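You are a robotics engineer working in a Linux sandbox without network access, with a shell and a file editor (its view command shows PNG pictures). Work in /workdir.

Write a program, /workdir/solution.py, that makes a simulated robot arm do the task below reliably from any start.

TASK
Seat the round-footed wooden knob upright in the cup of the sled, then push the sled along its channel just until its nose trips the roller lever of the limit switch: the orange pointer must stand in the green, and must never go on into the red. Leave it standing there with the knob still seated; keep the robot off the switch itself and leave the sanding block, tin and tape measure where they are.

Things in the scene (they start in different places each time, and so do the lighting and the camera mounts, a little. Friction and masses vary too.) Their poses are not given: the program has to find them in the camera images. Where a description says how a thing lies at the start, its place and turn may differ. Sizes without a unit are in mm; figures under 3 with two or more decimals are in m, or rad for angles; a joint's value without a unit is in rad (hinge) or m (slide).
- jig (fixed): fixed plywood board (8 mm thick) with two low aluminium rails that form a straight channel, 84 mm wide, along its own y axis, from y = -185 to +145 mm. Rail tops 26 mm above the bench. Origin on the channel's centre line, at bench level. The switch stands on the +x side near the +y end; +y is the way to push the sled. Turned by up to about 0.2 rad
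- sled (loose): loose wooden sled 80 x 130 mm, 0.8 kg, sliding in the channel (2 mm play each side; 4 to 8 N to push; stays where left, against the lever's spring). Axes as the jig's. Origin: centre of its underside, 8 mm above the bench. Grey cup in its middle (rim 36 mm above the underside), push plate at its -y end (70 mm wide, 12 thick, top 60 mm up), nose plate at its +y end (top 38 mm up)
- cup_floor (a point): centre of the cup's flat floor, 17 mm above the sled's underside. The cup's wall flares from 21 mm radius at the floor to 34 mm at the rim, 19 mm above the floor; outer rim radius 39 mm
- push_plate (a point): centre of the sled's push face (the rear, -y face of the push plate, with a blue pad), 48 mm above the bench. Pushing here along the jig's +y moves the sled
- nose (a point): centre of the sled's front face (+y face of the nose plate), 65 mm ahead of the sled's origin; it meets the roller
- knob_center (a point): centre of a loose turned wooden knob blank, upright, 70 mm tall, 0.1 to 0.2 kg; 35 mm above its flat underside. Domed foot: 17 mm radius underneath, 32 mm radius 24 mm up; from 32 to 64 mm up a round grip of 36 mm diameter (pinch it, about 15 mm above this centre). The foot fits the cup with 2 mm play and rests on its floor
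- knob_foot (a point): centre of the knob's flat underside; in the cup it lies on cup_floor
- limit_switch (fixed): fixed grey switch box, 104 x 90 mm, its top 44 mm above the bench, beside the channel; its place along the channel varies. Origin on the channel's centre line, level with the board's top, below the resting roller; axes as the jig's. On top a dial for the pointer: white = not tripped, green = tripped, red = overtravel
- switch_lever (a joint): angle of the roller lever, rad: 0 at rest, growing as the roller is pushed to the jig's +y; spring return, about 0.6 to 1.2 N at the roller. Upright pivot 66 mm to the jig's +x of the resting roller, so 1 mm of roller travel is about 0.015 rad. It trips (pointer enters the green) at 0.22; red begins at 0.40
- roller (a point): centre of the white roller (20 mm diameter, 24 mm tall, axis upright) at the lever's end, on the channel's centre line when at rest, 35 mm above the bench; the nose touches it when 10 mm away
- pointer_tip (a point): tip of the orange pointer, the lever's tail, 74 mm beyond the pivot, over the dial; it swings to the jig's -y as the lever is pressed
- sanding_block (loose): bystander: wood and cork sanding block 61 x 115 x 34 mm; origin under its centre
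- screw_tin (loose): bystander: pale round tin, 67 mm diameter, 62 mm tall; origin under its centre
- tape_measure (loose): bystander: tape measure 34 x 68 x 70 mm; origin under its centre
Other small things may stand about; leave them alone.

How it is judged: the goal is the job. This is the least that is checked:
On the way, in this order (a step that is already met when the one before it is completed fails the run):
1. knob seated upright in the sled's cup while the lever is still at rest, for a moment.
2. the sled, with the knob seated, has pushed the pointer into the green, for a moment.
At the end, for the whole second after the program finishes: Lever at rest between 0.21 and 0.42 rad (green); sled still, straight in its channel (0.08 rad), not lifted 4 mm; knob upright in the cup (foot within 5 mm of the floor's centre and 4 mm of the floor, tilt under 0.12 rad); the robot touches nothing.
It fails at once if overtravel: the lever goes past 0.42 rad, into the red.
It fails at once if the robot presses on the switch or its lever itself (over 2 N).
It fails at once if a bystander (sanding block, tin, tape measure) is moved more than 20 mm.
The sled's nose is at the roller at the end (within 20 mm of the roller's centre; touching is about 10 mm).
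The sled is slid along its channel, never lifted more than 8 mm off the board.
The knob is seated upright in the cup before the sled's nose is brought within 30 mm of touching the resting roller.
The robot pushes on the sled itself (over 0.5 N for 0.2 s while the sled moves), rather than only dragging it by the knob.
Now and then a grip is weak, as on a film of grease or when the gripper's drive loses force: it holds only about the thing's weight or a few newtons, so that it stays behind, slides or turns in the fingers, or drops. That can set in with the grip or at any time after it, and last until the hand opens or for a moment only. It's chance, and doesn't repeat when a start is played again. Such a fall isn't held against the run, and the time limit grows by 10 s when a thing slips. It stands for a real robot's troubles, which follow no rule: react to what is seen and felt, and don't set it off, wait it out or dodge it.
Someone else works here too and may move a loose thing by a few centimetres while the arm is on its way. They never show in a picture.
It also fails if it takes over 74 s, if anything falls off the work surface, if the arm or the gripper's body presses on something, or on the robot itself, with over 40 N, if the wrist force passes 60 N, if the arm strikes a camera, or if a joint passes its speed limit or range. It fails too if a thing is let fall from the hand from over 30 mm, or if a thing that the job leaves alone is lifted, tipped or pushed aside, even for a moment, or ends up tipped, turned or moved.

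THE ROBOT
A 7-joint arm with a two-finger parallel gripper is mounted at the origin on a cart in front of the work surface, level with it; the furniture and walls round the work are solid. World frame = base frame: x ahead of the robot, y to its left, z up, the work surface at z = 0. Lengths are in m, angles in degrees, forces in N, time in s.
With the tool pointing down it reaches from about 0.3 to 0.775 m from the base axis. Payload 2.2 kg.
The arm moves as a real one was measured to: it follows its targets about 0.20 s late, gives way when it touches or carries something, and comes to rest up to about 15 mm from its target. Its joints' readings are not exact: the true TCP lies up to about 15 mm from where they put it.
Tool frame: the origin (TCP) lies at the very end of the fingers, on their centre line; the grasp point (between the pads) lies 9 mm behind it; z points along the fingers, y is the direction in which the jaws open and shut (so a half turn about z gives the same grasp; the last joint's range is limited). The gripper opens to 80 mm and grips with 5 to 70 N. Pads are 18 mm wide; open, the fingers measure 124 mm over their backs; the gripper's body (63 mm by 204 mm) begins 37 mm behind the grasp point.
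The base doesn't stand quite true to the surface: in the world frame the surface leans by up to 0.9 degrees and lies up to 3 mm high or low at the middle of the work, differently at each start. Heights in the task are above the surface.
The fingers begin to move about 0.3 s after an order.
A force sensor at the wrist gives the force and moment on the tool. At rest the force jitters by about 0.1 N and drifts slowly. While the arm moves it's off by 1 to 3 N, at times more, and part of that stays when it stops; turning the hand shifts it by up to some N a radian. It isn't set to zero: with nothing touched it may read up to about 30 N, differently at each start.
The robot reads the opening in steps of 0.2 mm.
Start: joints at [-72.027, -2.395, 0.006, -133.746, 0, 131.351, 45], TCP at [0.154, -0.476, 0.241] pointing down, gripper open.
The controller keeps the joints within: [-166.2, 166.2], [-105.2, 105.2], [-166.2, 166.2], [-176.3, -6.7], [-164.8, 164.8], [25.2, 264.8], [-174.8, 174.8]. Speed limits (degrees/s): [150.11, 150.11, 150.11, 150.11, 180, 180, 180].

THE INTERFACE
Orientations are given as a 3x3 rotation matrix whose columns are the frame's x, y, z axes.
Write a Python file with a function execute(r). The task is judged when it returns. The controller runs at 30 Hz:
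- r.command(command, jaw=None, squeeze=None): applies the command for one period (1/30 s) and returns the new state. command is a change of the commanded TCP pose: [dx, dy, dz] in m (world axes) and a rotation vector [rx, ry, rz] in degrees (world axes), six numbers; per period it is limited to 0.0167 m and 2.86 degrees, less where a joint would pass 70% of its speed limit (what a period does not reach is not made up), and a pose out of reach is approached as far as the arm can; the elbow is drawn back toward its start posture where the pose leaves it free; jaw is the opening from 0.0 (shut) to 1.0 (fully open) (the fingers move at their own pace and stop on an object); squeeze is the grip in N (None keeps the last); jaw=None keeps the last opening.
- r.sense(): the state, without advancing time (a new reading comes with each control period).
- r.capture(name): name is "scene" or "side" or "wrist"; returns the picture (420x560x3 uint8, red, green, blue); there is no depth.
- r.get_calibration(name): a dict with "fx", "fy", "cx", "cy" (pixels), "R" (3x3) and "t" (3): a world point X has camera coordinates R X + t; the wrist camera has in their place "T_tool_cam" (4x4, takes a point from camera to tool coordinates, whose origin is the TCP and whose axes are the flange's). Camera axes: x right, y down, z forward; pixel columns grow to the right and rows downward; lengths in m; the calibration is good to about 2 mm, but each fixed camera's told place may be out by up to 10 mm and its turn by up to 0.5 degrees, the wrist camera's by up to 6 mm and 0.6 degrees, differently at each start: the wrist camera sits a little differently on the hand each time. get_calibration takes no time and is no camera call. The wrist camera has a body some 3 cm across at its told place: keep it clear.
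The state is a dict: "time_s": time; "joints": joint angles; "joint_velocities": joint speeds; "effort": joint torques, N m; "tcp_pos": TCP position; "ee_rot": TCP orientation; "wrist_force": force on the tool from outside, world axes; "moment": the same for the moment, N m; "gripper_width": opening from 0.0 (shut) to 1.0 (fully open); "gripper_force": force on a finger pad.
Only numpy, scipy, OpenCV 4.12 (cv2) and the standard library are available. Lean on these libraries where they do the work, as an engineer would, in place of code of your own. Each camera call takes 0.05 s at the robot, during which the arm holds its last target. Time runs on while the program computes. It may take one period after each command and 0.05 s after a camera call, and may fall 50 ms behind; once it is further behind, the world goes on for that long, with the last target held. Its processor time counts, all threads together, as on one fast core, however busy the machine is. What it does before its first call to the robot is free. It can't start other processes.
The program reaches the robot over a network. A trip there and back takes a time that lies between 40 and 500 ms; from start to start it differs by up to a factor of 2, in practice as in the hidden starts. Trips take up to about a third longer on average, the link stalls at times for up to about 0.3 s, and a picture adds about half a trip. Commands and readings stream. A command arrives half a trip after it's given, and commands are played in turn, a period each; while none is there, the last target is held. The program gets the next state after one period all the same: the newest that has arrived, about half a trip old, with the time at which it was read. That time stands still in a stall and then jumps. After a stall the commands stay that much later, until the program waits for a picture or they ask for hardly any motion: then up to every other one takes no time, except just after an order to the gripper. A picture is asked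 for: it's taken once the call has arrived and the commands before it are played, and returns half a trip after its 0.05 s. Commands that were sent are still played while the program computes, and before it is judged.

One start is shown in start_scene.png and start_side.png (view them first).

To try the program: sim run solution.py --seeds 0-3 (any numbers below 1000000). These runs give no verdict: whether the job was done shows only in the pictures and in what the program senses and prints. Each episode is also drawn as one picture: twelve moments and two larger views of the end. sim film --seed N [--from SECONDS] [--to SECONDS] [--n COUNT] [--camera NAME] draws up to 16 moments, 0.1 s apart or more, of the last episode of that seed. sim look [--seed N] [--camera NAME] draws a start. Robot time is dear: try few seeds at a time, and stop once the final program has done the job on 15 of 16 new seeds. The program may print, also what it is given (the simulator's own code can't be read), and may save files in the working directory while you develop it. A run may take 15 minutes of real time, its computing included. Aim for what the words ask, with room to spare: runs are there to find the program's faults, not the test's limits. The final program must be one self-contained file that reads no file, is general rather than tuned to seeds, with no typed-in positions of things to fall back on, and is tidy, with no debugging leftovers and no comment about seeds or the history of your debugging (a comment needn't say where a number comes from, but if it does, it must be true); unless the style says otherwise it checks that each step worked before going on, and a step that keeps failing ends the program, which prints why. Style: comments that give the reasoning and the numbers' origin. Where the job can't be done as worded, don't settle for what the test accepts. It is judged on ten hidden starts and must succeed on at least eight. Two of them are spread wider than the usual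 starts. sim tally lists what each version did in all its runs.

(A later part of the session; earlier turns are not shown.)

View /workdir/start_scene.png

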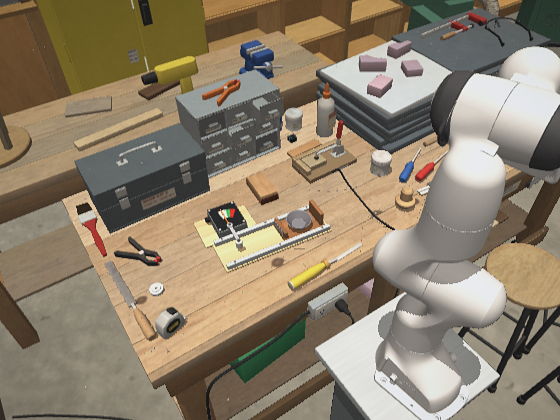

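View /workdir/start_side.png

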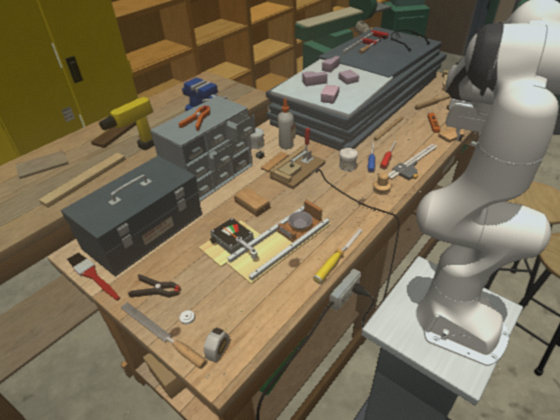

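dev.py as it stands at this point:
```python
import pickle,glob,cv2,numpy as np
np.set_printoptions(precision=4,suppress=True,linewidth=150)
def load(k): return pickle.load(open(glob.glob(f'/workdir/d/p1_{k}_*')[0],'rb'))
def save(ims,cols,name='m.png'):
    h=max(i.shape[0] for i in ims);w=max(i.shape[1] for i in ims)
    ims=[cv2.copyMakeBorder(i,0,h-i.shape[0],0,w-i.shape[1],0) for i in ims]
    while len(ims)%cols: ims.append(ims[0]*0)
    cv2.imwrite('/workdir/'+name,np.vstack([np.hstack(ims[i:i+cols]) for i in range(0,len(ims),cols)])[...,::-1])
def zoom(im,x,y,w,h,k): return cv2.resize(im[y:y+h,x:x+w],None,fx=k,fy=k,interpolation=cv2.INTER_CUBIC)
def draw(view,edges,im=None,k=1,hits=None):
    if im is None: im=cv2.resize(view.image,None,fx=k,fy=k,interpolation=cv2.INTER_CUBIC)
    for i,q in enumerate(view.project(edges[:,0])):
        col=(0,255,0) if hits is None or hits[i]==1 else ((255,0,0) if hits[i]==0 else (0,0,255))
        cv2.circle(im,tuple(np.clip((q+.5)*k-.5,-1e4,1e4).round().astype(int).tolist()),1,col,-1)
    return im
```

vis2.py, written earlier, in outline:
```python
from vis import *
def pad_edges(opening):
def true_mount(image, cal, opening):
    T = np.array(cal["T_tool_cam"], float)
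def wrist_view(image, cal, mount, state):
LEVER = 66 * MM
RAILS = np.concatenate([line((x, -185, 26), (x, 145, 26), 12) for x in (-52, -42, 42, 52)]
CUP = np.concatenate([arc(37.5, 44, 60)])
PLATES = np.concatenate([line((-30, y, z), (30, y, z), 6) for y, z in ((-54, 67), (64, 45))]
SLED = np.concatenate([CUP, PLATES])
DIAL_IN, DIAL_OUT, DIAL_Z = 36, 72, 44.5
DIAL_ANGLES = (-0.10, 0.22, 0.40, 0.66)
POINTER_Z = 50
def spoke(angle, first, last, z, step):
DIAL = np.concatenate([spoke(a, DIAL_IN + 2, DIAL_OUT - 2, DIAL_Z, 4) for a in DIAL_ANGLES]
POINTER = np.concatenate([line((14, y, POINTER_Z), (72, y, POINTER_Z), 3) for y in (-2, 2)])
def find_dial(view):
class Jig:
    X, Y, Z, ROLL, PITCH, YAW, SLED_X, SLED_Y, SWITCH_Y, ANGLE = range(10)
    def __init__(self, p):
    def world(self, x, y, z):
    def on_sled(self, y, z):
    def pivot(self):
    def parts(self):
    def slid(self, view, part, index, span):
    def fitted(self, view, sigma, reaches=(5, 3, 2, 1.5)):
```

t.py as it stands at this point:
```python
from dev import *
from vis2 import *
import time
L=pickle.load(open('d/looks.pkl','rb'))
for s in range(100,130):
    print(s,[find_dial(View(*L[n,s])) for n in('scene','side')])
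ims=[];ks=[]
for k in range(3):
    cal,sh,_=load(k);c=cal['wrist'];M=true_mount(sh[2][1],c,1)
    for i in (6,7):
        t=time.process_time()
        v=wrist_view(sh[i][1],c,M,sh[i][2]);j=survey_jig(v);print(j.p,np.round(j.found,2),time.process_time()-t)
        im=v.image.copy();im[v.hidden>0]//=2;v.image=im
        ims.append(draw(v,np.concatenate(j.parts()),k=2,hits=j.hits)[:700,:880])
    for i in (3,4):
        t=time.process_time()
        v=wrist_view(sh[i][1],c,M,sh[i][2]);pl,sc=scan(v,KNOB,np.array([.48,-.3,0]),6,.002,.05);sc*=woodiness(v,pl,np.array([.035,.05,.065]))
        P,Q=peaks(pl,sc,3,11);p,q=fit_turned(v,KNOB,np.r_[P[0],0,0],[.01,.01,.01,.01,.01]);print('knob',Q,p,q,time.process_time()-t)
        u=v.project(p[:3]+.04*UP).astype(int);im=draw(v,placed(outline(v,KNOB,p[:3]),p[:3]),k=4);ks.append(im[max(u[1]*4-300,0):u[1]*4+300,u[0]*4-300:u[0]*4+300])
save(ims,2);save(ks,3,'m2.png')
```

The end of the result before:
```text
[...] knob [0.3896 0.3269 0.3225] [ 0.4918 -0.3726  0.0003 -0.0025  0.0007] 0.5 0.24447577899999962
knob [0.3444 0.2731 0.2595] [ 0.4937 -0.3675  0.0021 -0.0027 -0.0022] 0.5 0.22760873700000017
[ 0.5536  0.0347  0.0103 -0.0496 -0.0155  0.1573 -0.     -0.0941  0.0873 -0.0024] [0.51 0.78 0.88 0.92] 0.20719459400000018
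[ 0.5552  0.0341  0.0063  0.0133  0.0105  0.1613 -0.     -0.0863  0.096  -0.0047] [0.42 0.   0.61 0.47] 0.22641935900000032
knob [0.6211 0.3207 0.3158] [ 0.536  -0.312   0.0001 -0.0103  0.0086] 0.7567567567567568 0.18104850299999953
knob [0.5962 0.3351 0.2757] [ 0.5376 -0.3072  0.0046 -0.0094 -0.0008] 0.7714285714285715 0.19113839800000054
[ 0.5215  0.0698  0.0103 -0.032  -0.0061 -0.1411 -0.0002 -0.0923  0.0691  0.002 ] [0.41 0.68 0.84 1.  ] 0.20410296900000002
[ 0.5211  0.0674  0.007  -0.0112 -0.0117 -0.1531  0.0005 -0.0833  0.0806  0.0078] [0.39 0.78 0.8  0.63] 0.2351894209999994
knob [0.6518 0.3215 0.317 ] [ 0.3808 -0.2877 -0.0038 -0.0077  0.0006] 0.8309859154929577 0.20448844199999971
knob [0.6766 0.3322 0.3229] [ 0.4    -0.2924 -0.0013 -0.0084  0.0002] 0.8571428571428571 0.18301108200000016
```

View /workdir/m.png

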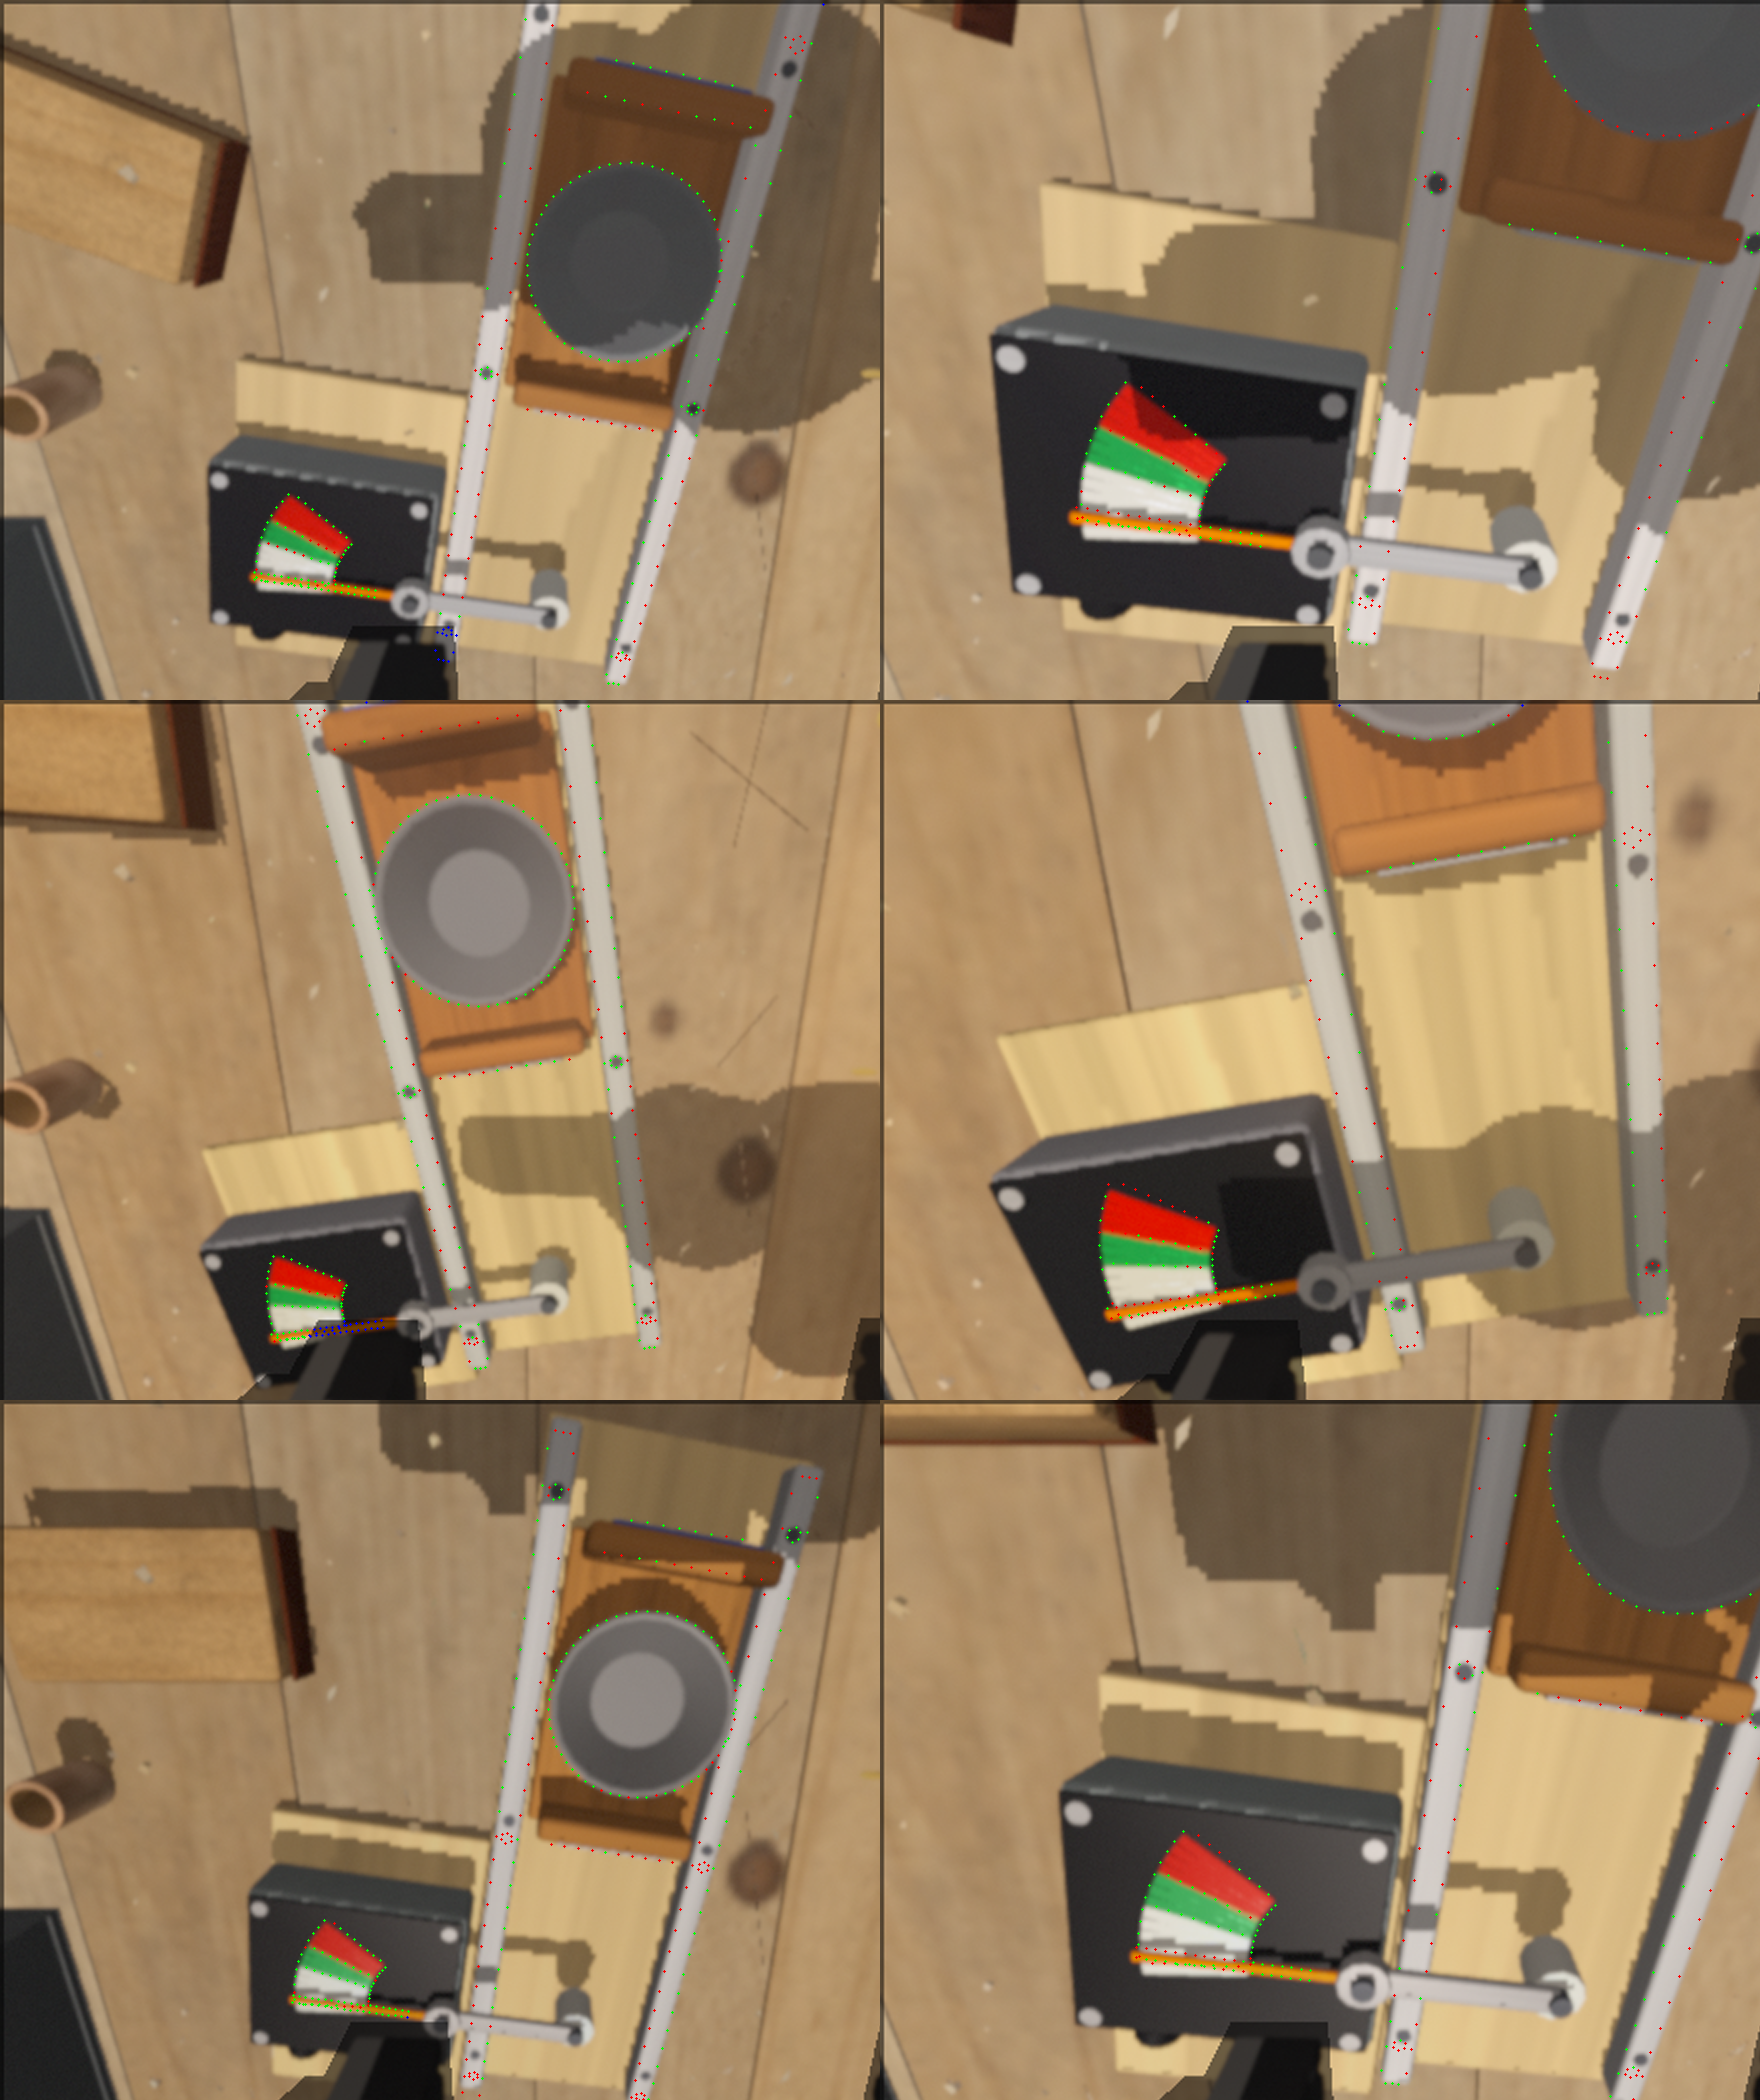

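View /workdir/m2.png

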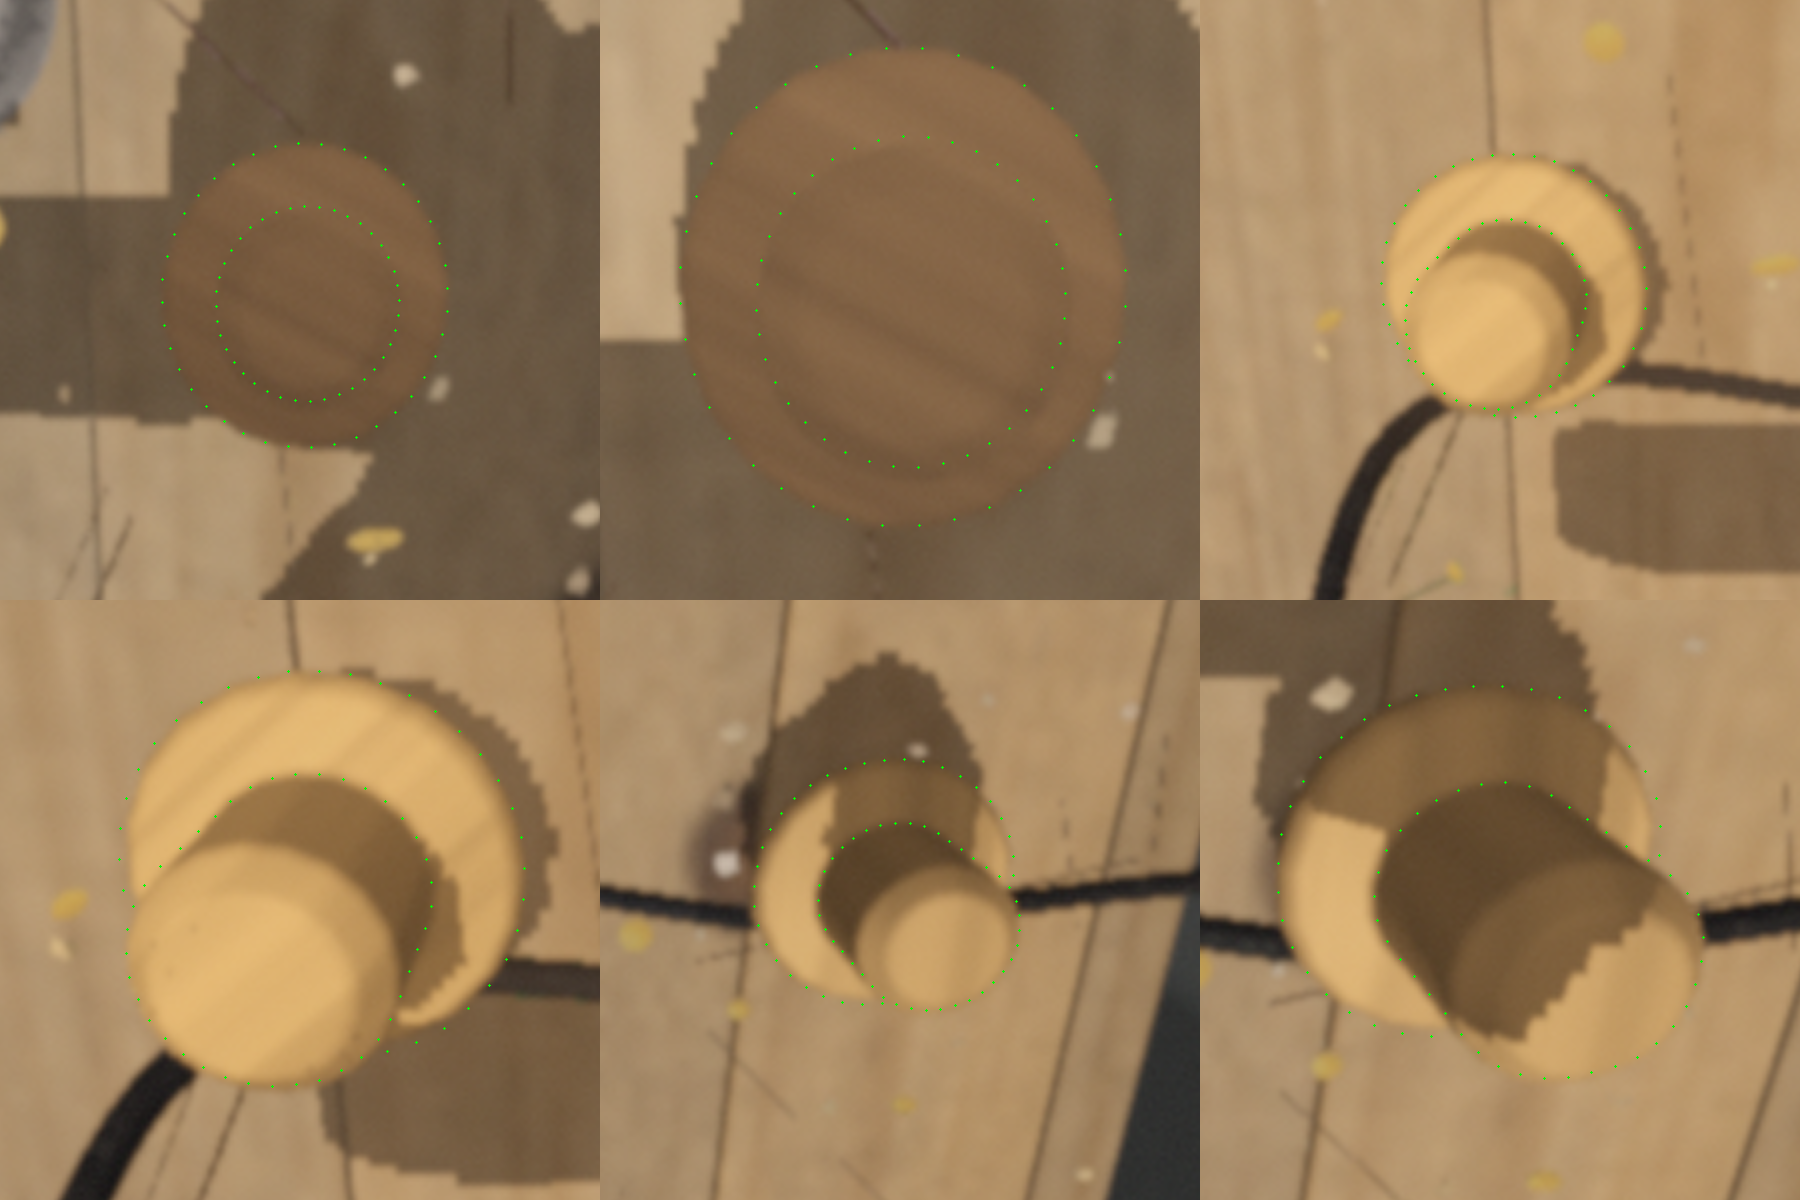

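```bash
cd /workdir; cat > t.py <<'E'
from dev import *
from vis2 import *
D0=dict(out=53,inn=42,screw=140,smid=-20,sx=47.5,cup=38.5,floor=21,din=36,dout=72,a0=-.1,a1=.22,a2=.40,a3=.66,pz=50,pw=2,nose=64,padz=60,padlo=36,pady=-65.5,dz=44.5)
SG=dict(out=2,inn=.1,screw=3,smid=1,sx=1,cup=2,floor=1,din=2,dout=2,a0=.03,a1=.02,a2=.02,a3=.03,pz=3,pw=1,nose=2,padz=4,padlo=4,pady=.3,dz=.5)
def L(a,b,n): return line(a,b,np.linalg.norm(np.subtract(b,a))/(n+.5))
def model(d,p,eye):
    j=Jig(p);ex=((eye-p[:3])@j.R)[0]*1e3
    r=[L((x,-180,z),(x,140,z),27) for x,s in((-d['out'],-1),(-d['inn'],1),(d['inn'],-1),(d['out'],1)) for z in [8 if (ex-round(x/10)*10)*s>0 else 25.5]]
    r+=[L((x-3,y,25.5),(x+3,y,25.5),3) for x in(-47,47) for y in(145,)]
    r+=[placed(arc(2.7,26.3,8),np.array([x,y,0])*MM) for x in(-d['sx'],d['sx']) for y in d['smid']+d['screw']*np.array([-1,0,1])]
    s=[arc(d['cup'],44,60),arc(d['floor'],25,30),L((-25,d['nose'],45),(25,d['nose'],45),10)]+[L((-20,d['pady'],z),(20,d['pady'],z),10) for z in(d['padz'],d['padlo'])]
    dl=[L(*(np.outer([39,69],[np.cos(a),-np.sin(a),0])+d['dz']*UP),8) for a in(d['a0'],d['a1'],d['a2'],d['a3'])]+[arc(q,d['dz'],12,-d['a3'],-d['a0']) for q in(d['din'],d['dout'])]
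    dl+=[L((14,y,d['pz']),(70,y,d['pz']),16) for y in(-d['pw'],d['pw'])]
    return np.concatenate([placed(np.concatenate(r),p[:3],j.R),placed(np.concatenate(s),j.on_sled(0,0),j.R),placed(np.concatenate(dl),j.pivot,j.R)])
V=[];P=[]
for k in range(3):
    cal,sh,_=load(k);c=cal['wrist'];M=true_mount(sh[2][1],c,1)
    p=survey_jig(wrist_view(sh[6][1],c,M,sh[6][2])).p;p[2]=.005;p[3:5]=0
    if k==2: p[1]-=.006;p[7:9]+=.006
    for i in(6,5,7):
        v=wrist_view(sh[i][1],c,M,sh[i][2])
        if i!=6:
            sf=np.stack(np.meshgrid(*[np.arange(-10,10.1,1)*MM]*3),-1).reshape(-1,3);q=p.copy();q[:3]+=sf[v.score(model(D0,p,v.eye),sf).argmax()]
        else:q=p
        q,h=fit(v,lambda _:lambda x:model(D0,x,v.eye),q,[.01,.01,.01,.02,.02,.03,.002,.01,.01,1e-5] if i==6 else [.01,.01,.01,.02,.02,.03,1e-4,1e-4,1e-4,1e-5],(7,5,3,2))
        if i==6:p=q
        V.append(v);P.append(q)
P=np.array(P);K=list(D0);x=np.r_[[D0[k] for k in K],P[:,:6].ravel(),P[::3,6:9].ravel()];n=len(K)
def un(x):
    return dict(zip(K,x[:n])),np.c_[x[n:n+54].reshape(9,6),np.repeat(x[n+54:].reshape(3,3),3,0),np.zeros(9)]
for reach in(4,3,2,2):
    d,P=un(x);O=[]
    for v,p in zip(V,P):
        uv,nn=v.normals(model(d,p,v.eye));st=np.arange(-reach,reach+.01,.2);pr=uv+st[:,None,None]*nn;g=v.strength(pr,nn);k=g.argmax(0)
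        O.append((uv+st[k][:,None]*nn,nn,v.visible(pr).all(0)*(k>0)*(k<len(st)-1)*g.max(0)/(g.max(0)+.03)))
    def res(x):
        d,P=un(x)
        return np.concatenate([w*((v.project(model(d,p,v.eye)[:,0])-f)*nn).sum(1) for v,p,(f,nn,w) in zip(V,P,O)]+[[(d[k]-D0[k])/SG[k]*.5 for k in K]])
    x=least_squares(res,x,loss='cauchy',f_scale=.6,x_scale='jac',max_nfev=10).x
d,P=un(x);print({k:round(float(v),3) for k,v in d.items()});print(P)
save([draw(v,model(d,p,v.eye),k=2)[:760,100:900] for v,p in list(zip(V,P))[3:]],3)
E
python3 t.py
```

View /workdir/m.png

```text
{'out': 57.531, 'inn': 45.124, 'screw': 149.664, 'smid': -31.241, 'sx': 51.386, 'cup': 41.183, 'floor': 22.285, 'din': 45.306, 'dout': 83.975, 'a0': -0.049, 'a1': 0.241, 'a2': 0.387, 'a3': 0.612, 'pz': 47.892, 'pw': 2.048, 'nose': 68.75, 'padz': 81.014, 'padlo': 36.412, 'pady': -71.169, 'dz': 44.4}
[[ 0.5313  0.0585 -0.0106 -0.014  -0.0274 -0.1747 -0.0001 -0.0931  0.0872  0.    ]
 [ 0.5289  0.0671 -0.0067 -0.014  -0.0226 -0.1701 -0.0001 -0.0931  0.0872  0.    ]
 [ 0.5288  0.0571 -0.0043 -0.0108 -0.0338 -0.172  -0.0001 -0.0931  0.0872  0.    ]
 [ 0.5536  0.0533 -0.0136 -0.0243 -0.0139  0.1622 -0.     -0.1114  0.0867  0.    ]
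 [ 0.5512  0.0619 -0.0106 -0.0218 -0.0039  0.1686 -0.     -0.1114  0.0867  0.    ]
 [ 0.5516  0.0519 -0.0073 -0.0214 -0.019   0.1645 -0.     -0.1114  0.0867  0.    ]
 [ 0.5203  0.0827 -0.0145 -0.0146 -0.0169 -0.146  -0.0001 -0.1002  0.0775  0.    ]
 [ 0.5182  0.0915 -0.0112 -0.0107 -0.0219 -0.1414 -0.0001 -0.1002  0.0775  0.    ]
 [ 0.5183  0.0815 -0.0085 -0.0096 -0.0289 -0.1449 -0.0001 -0.1002  0.0775  0.    ]]
```

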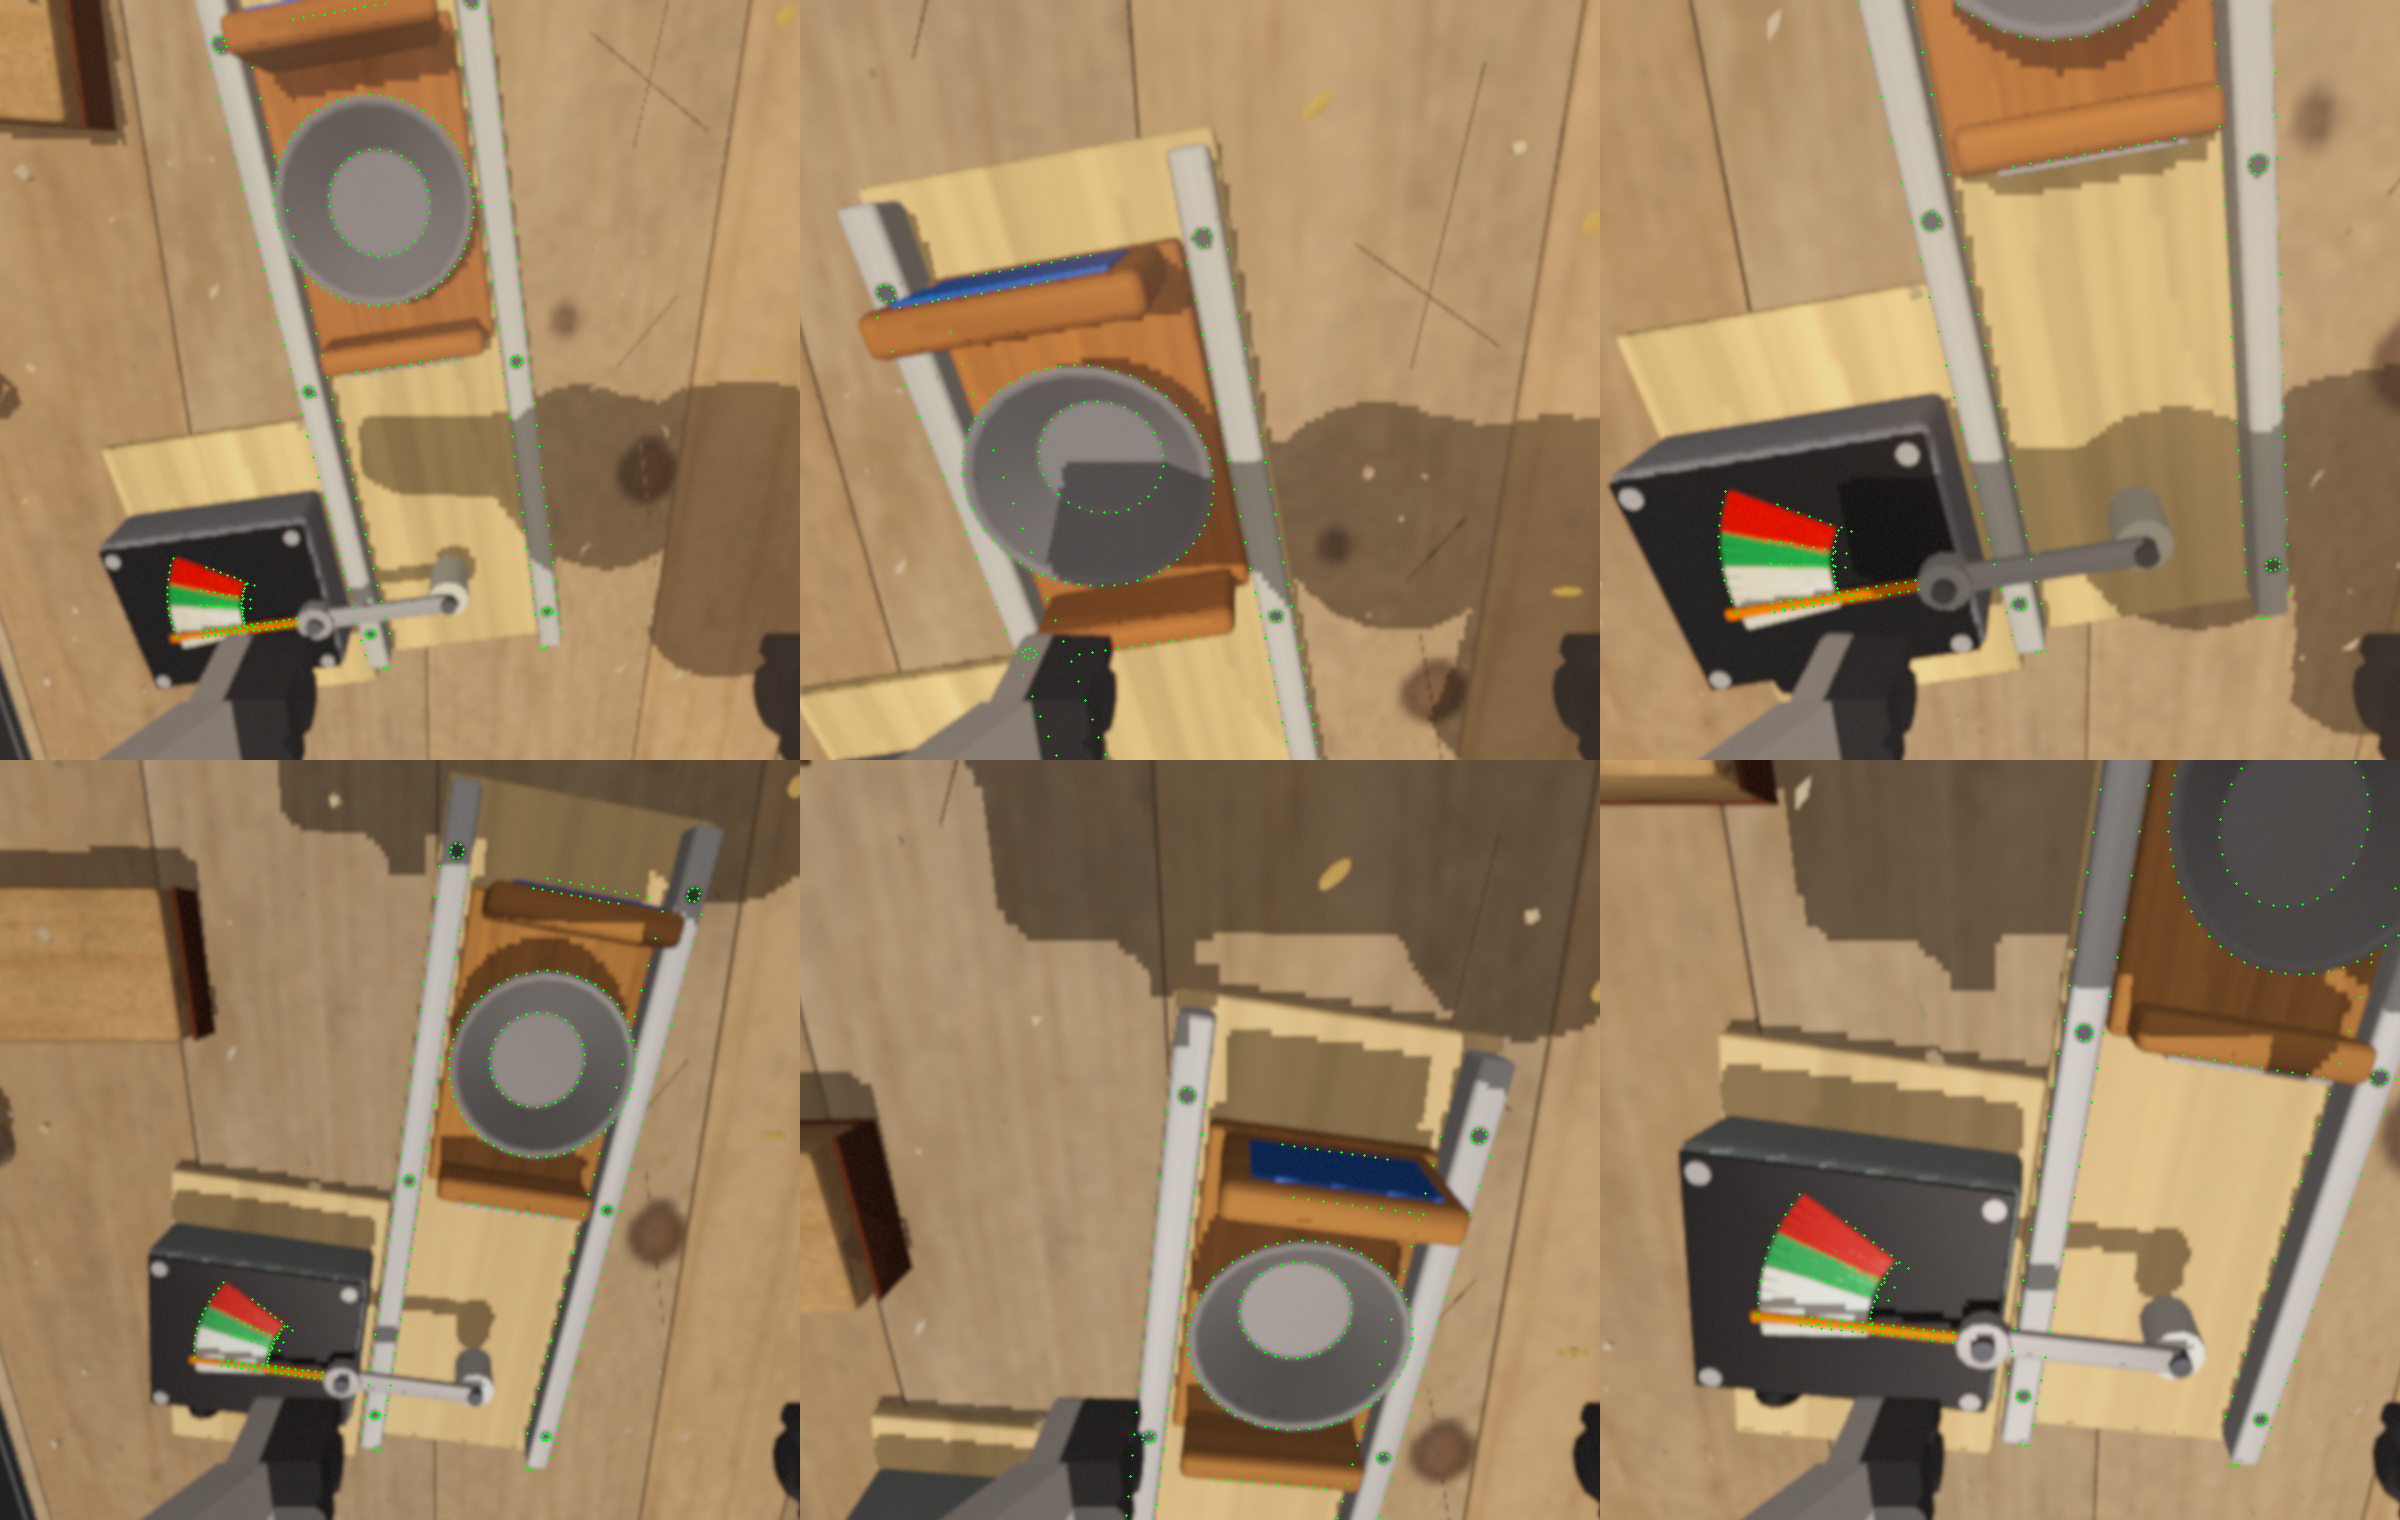

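```bash
cd /workdir; python3 - <<'E'
s=open('t.py').read()
s=s.replace("out=53,","out=54,").replace("sx=47.5","sx=48").replace("din=36,dout=72,a0=-.1","din=38,dout=73,a0=-.07").replace("a3=.66","a3=.64").replace("padz=60,padlo=36","padz=61,padlo=35").replace("pz=50","pz=48")
s=s.replace("return dict(zip(K,x[:n])),","return dict(zip(K,x[:n]))|dict(inn=42,screw=140,smid=-20,pady=-65.5,dz=44.5),")
open('t.py','w').write(s)
E
python3 t.py
```

```text
{'out': 53.85, 'inn': 42.0, 'screw': 140.0, 'smid': -20.0, 'sx': 48.05, 'cup': 38.347, 'floor': 20.766, 'din': 37.531, 'dout': 73.562, 'a0': -0.074, 'a1': 0.226, 'a2': 0.387, 'a3': 0.631, 'pz': 49.748, 'pw': 1.446, 'nose': 63.912, 'padz': 64.218, 'padlo': 32.662, 'pady': -65.5, 'dz': 44.5}
[[ 0.5303  0.0415  0.0085 -0.0133 -0.0263 -0.1746  0.     -0.0778  0.0882  0.    ]
 [ 0.527   0.0441  0.0064 -0.0123 -0.0184 -0.17    0.     -0.0778  0.0882  0.    ]
 [ 0.5304  0.0454  0.0092 -0.013  -0.0295 -0.1709  0.     -0.0778  0.0882  0.    ]
 [ 0.5538  0.0367  0.0056 -0.0263 -0.0131  0.1622 -0.0002 -0.0952  0.0876  0.    ]
 [ 0.5507  0.0395  0.0032 -0.0179 -0.008   0.1679 -0.0002 -0.0952  0.0876  0.    ]
 [ 0.5544  0.0409  0.0062 -0.0252 -0.0181  0.1652 -0.0002 -0.0952  0.0876  0.    ]
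 [ 0.5201  0.0637  0.0051 -0.016  -0.0149 -0.1456 -0.     -0.0845  0.0792  0.    ]
 [ 0.5171  0.0667  0.0019 -0.016  -0.0177 -0.1411 -0.     -0.0845  0.0792  0.    ]
 [ 0.5207  0.0681  0.0052 -0.0104 -0.0265 -0.144  -0.     -0.0845  0.0792  0.    ]]
```

```bash
cd /workdir; cat > p2.py <<'E'
import numpy as np, pickle, time, os, glob
from scipy.spatial.transform import Rotation as Ro
np.set_printoptions(precision=1,suppress=True)
def down(yaw):
    c,s=np.cos(np.radians(yaw)),np.sin(np.radians(yaw))
    return np.array([[c,s,0],[s,-c,0],[0,0,-1.]])
def execute(r):
    s=r.sense(); P=s['tcp_pos'].copy(); R=s['ee_rot'].copy()
    log=[];shots=[]
    cal={n:r.get_calibration(n) for n in ('scene','side','wrist')}
    def step(p,Rn,**k):
        nonlocal P,R
        s=r.command(np.r_[p-P,np.degrees(Ro.from_matrix(Rn@R.T).as_rotvec())],**k);P=p;R=Rn
        log.append((P,R,s));return s
    def move(p,yaw=-90,v=.25,h=22,t=.3):
        p0,R0=P,R; p=np.array(p);rv=Ro.from_matrix(down(yaw)@R0.T).as_rotvec()
        n=int(30*max(np.linalg.norm(p-p0)/v,np.degrees(np.linalg.norm(rv))/45,t))
        for i in range(1,n+1):
            a=.5-.5*np.cos(np.pi*i/n);step(p0+a*(p-p0),Ro.from_rotvec(rv*a).as_matrix()@R0)
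        for i in range(h): s=step(P,R)
        print(p*1e3,s['tcp_pos']*1e3,(s['tcp_pos']-p)*1e3,np.degrees(Ro.from_matrix(s['ee_rot']@R.T).as_rotvec()),s['wrist_force'])
        return s
    def shot(n):
        im=r.capture(n);shots.append((n,im,r.sense()))
    shot('wrist')
    move([.42,-.32,.2]);shot('wrist');move([.41,-.33,.1],v=.1);shot('wrist')
    for d in [(2,0,0),(2,0,0),(2,0,0),(-4,0,0),(-4,0,0),(0,3,0),(0,3,0),(0,-3,0),(0,-3,0),(0,-3,0)]: move(P+np.array(d)*1e-3)
    s=move([.41,-.33,.03],v=.06);shot('wrist');f=s['wrist_force'][2]
    while P[2]>-.03 and s['wrist_force'][2]-f<12: s=move(P-[0,0,.005],h=18)
    move(P+[0,0,.05])
    pickle.dump((cal,shots,log),open(f'/workdir/d/p1_9_x.pkl','wb'))
E
sim run p2.py --seeds 1; cat > t.py <<'E'
from dev import *
from vis2 import *
cal,sh,log=load(9);c=cal['wrist'];M=true_mount(sh[0][1],c,1)
for i in (1,2,3):
    v=wrist_view(sh[i][1],c,M,sh[i][2]);pl,sc=scan(v,KNOB,np.array([.52,-.3,0]),3,.002,.05)
    P,Q=peaks(pl,sc,3,11);print(fit_turned(v,KNOB,np.r_[P[0],0,0],[.01,.01,.01,.02,.02]))
k=[i for i,l in enumerate(log) if l[0][2]<.0999][0]
for P,R,s in log[k:k+66:3]: print(round(s['time_s'],2),(P*1e3).round(1),(s['tcp_pos']*1e3).round(1),s['wrist_force'].round(1),abs(s['joint_velocities']).max().round(2))
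E
python3 t.py
```

```text
seed 1: ran (27.47 s)
  peaks (forces smoothed over 0.04 s; joint_speed as a share of its limit): {'wrist_N': 18.26, 'joint_speed': 0.38}
  printed:
    [ 420. -320.  200.] [ 413.8 -316.2  199.2] [-6.2  3.8 -0.8] [0.8 0.1 0.3] [  2.1 -13.7  -6.4]
    [ 410. -330.  100.] [ 407.  -327.2   98.5] [-3.   2.8 -1.5] [1.  0.4 0. ] [  2.1 -13.6  -6.5]
    [ 412. -330.  100.] [ 407.1 -327.1   98.1] [-4.9  2.9 -1.9] [0.6 0.7 0.2] [  1.9 -13.8  -6.1]
    [ 414. -330.  100.] [ 408.4 -327.5   98.8] [-5.6  2.5 -1.2] [0.2 0.8 0.4] [  1.9 -13.8  -6.3]
    [ 416. -330.  100.] [ 410.1 -327.5   99.7] [-5.9  2.5 -0.3] [0.1 0.7 0.4] [  1.9 -14.1  -6.6]
    [ 412. -330.  100.] [ 408.7 -329.2   99.6] [-3.3  0.8 -0.4] [0.  0.8 0.1] [  2.2 -13.8  -6. ]
    [ 408. -330.  100.] [ 407.3 -331.    99.6] [-0.7 -1.  -0.4] [-0.   0.8 -0.3] [  2.3 -13.9  -6.2]
    [ 408. -327.  100.] [ 407.5 -328.3   98.6] [-0.5 -1.3 -1.4] [ 0.1  0.9 -0.1] [  2.5 -14.1  -6.4]
    [ 408. -324.  100.] [ 407.7 -325.6   97.5] [-0.3 -1.6 -2.5] [0.2 1.  0. ] [  2.4 -14.4  -6.3]
    [ 408. -327.  100.] [ 406.5 -327.2   97.5] [-1.5 -0.2 -2.5] [ 0.2  1.  -0.2] [  2.2 -14.1  -6.1]
    [ 408. -330.  100.] [ 405.4 -328.7   97.5] [-2.6  1.3 -2.5] [ 0.1  1.1 -0.4] [  2.3 -14.   -6.2]
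    [ 408. -333.  100.] [ 404.3 -330.2   97.6] [-3.7  2.8 -2.4] [ 0.1  1.1 -0.4] [  2.  -13.6  -6.5]
    [ 410. -330.   30.] [ 404.2 -326.9   31.5] [-5.8  3.1  1.5] [ 0.3  0.8 -0.3] [  2.1 -13.9  -6.2]
    [ 410. -330.   25.] [ 404.  -326.6   26.8] [-6.   3.4  1.8] [ 0.3  0.8 -0.3] [  2.1 -13.8  -6.2]
    [ 410. -330.   20.] [ 404.  -326.5   21.9] [-6.   3.5  1.9] [ 0.3  0.8 -0.3] [  2.2 -14.1  -6.3]
    [ 410. -330.   15.] [ 404.1 -326.5   16.9] [-5.9  3.5  1.9] [ 0.4  0.8 -0.3] [  2.3 -14.5  -6.5]
    [ 410. -330.   10.] [ 404.2 -326.4   12. ] [-5.8  3.6  2. ] [ 0.4  0.8 -0.3] [  2.2 -14.   -6.7]
    [ 410. -330.    5.] [ 404.1 -326.2    7.5] [-5.9  3.8  2.5] [ 0.4  0.8 -0.2] [  1.  -13.   -4.1]
    [ 410. -330.   -0.] [ 404.1 -326.2    7.4] [-5.9  3.8  7.4] [ 0.4  0.8 -0.2] [  0.4 -12.8  -2.3]
    [ 410. -330.   -5.] [ 404.1 -326.2    7.3] [-5.9  3.8 12.3] [ 0.4  0.7 -0.2] [ -1.5 -11.5   1.6]
    [ 410. -330.  -10.] [ 404.1 -326.3    7.2] [-5.9  3.7 17.2] [ 0.4  0.7 -0.1] [ -3.7 -10.2   5.5]
    [ 410. -330.  -15.] [ 404.1 -326.3    7.1] [-5.9  3.7 22.1] [ 0.3  0.6 -0. ] [-5.2 -9.3  9.4]
    [ 410. -330.   35.] [ 411.6 -332.7   30.4] [ 1.6 -2.7 -4.6] [-0.5 -0.2 -0.1] [  2.5 -14.   -6.4]
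seed 1 drawn, picture: /workdir/pics/film_5_1.png
1 run
(array([ 0.537 , -0.3088,  0.0004, -0.0207,  0.0064]), 0.8169014084507042)
(array([ 0.5385, -0.3035,  0.0027, -0.0107, -0.0045]), 0.7777777777777778)
(array([ 0.4732, -0.3062, -0.0042,  0.0005,  0.0032]), 0.27586206896551724)
14.8 [ 408.  -333.    99.9] [ 404.3 -330.2   97.6] [  1.9 -13.8  -6.5] 0.04
14.88 [ 408.1 -332.9   97.8] [ 404.3 -330.2   97.6] [  2.1 -13.8  -6.5] 0.06
15.0 [ 408.2 -332.7   93.3] [ 404.3 -330.2   97.6] [  2.1 -13.9  -6.5] 0.04
15.1 [ 408.4 -332.4   86.8] [ 404.3 -330.3   97.6] [  2.  -14.3  -6.3] 0.32
15.2 [ 408.6 -332.1   78.8] [ 404.5 -330.4   97.6] [  2.1 -14.2  -6.5] 1.42
15.3 [ 408.9 -331.7   69.7] [ 404.8 -330.6   96.3] [  1.7 -13.6  -6.5] 4.47
15.4 [ 409.1 -331.3   60.3] [ 404.9 -330.5   92.2] [  2.6 -14.1  -5.7] 7.76
15.48 [ 409.4 -330.9   51.2] [ 404.7 -330.3   86.6] [  2.1 -14.7  -5.6] 10.15
15.53 [ 409.6 -330.6   43.2] [ 404.6 -330.    82.4] [  1.9 -13.6  -6.1] 11.38
15.7 [ 409.8 -330.3   36.7] [ 403.5 -328.7   66.5] [  1.6 -14.9  -7.1] 13.02
15.79 [ 409.9 -330.1   32.2] [ 402.8 -327.6   57.9] [  2.2 -13.7  -7.2] 11.23
15.9 [ 410.  -330.    30.1] [ 402.2 -326.6   49.4] [  2.  -14.   -7.4] 9.94
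16.0 [ 410. -330.   30.] [ 402.2 -326.1   42.8] [  2.3 -14.8  -6.2] 9.06
16.1 [ 410. -330.   30.] [ 402.5 -325.9   37.3] [  1.7 -14.6  -6.6] 7.4
16.2 [ 410. -330.   30.] [ 402.8 -325.9   33.4] [  1.4 -13.8  -6.5] 4.86
16.28 [ 410. -330.   30.] [ 403.1 -326.    31.6] [  2.1 -13.7  -6.8] 2.46
16.4 [ 410. -330.   30.] [ 403.6 -326.4   31. ] [  2.1 -14.1  -6.5] 0.7
16.49 [ 410. -330.   30.] [ 403.9 -326.7   31.2] [  1.8 -13.9  -6.1] 0.39
16.59 [ 410. -330.   30.] [ 404.2 -326.9   31.4] [  2.  -13.9  -6.3] 0.15
16.93 [ 410.  -330.    29.8] [ 404.2 -326.9   31.5] [  2.  -13.9  -6.3] 0.03
17.05 [ 410.  -330.    27.9] [ 404.2 -326.9   31.5] [  1.9 -14.   -6.1] 0.06
17.15 [ 410.  -330.    25.6] [ 404.2 -326.9   31.5] [  2.1 -13.9  -6.3] 0.03
```

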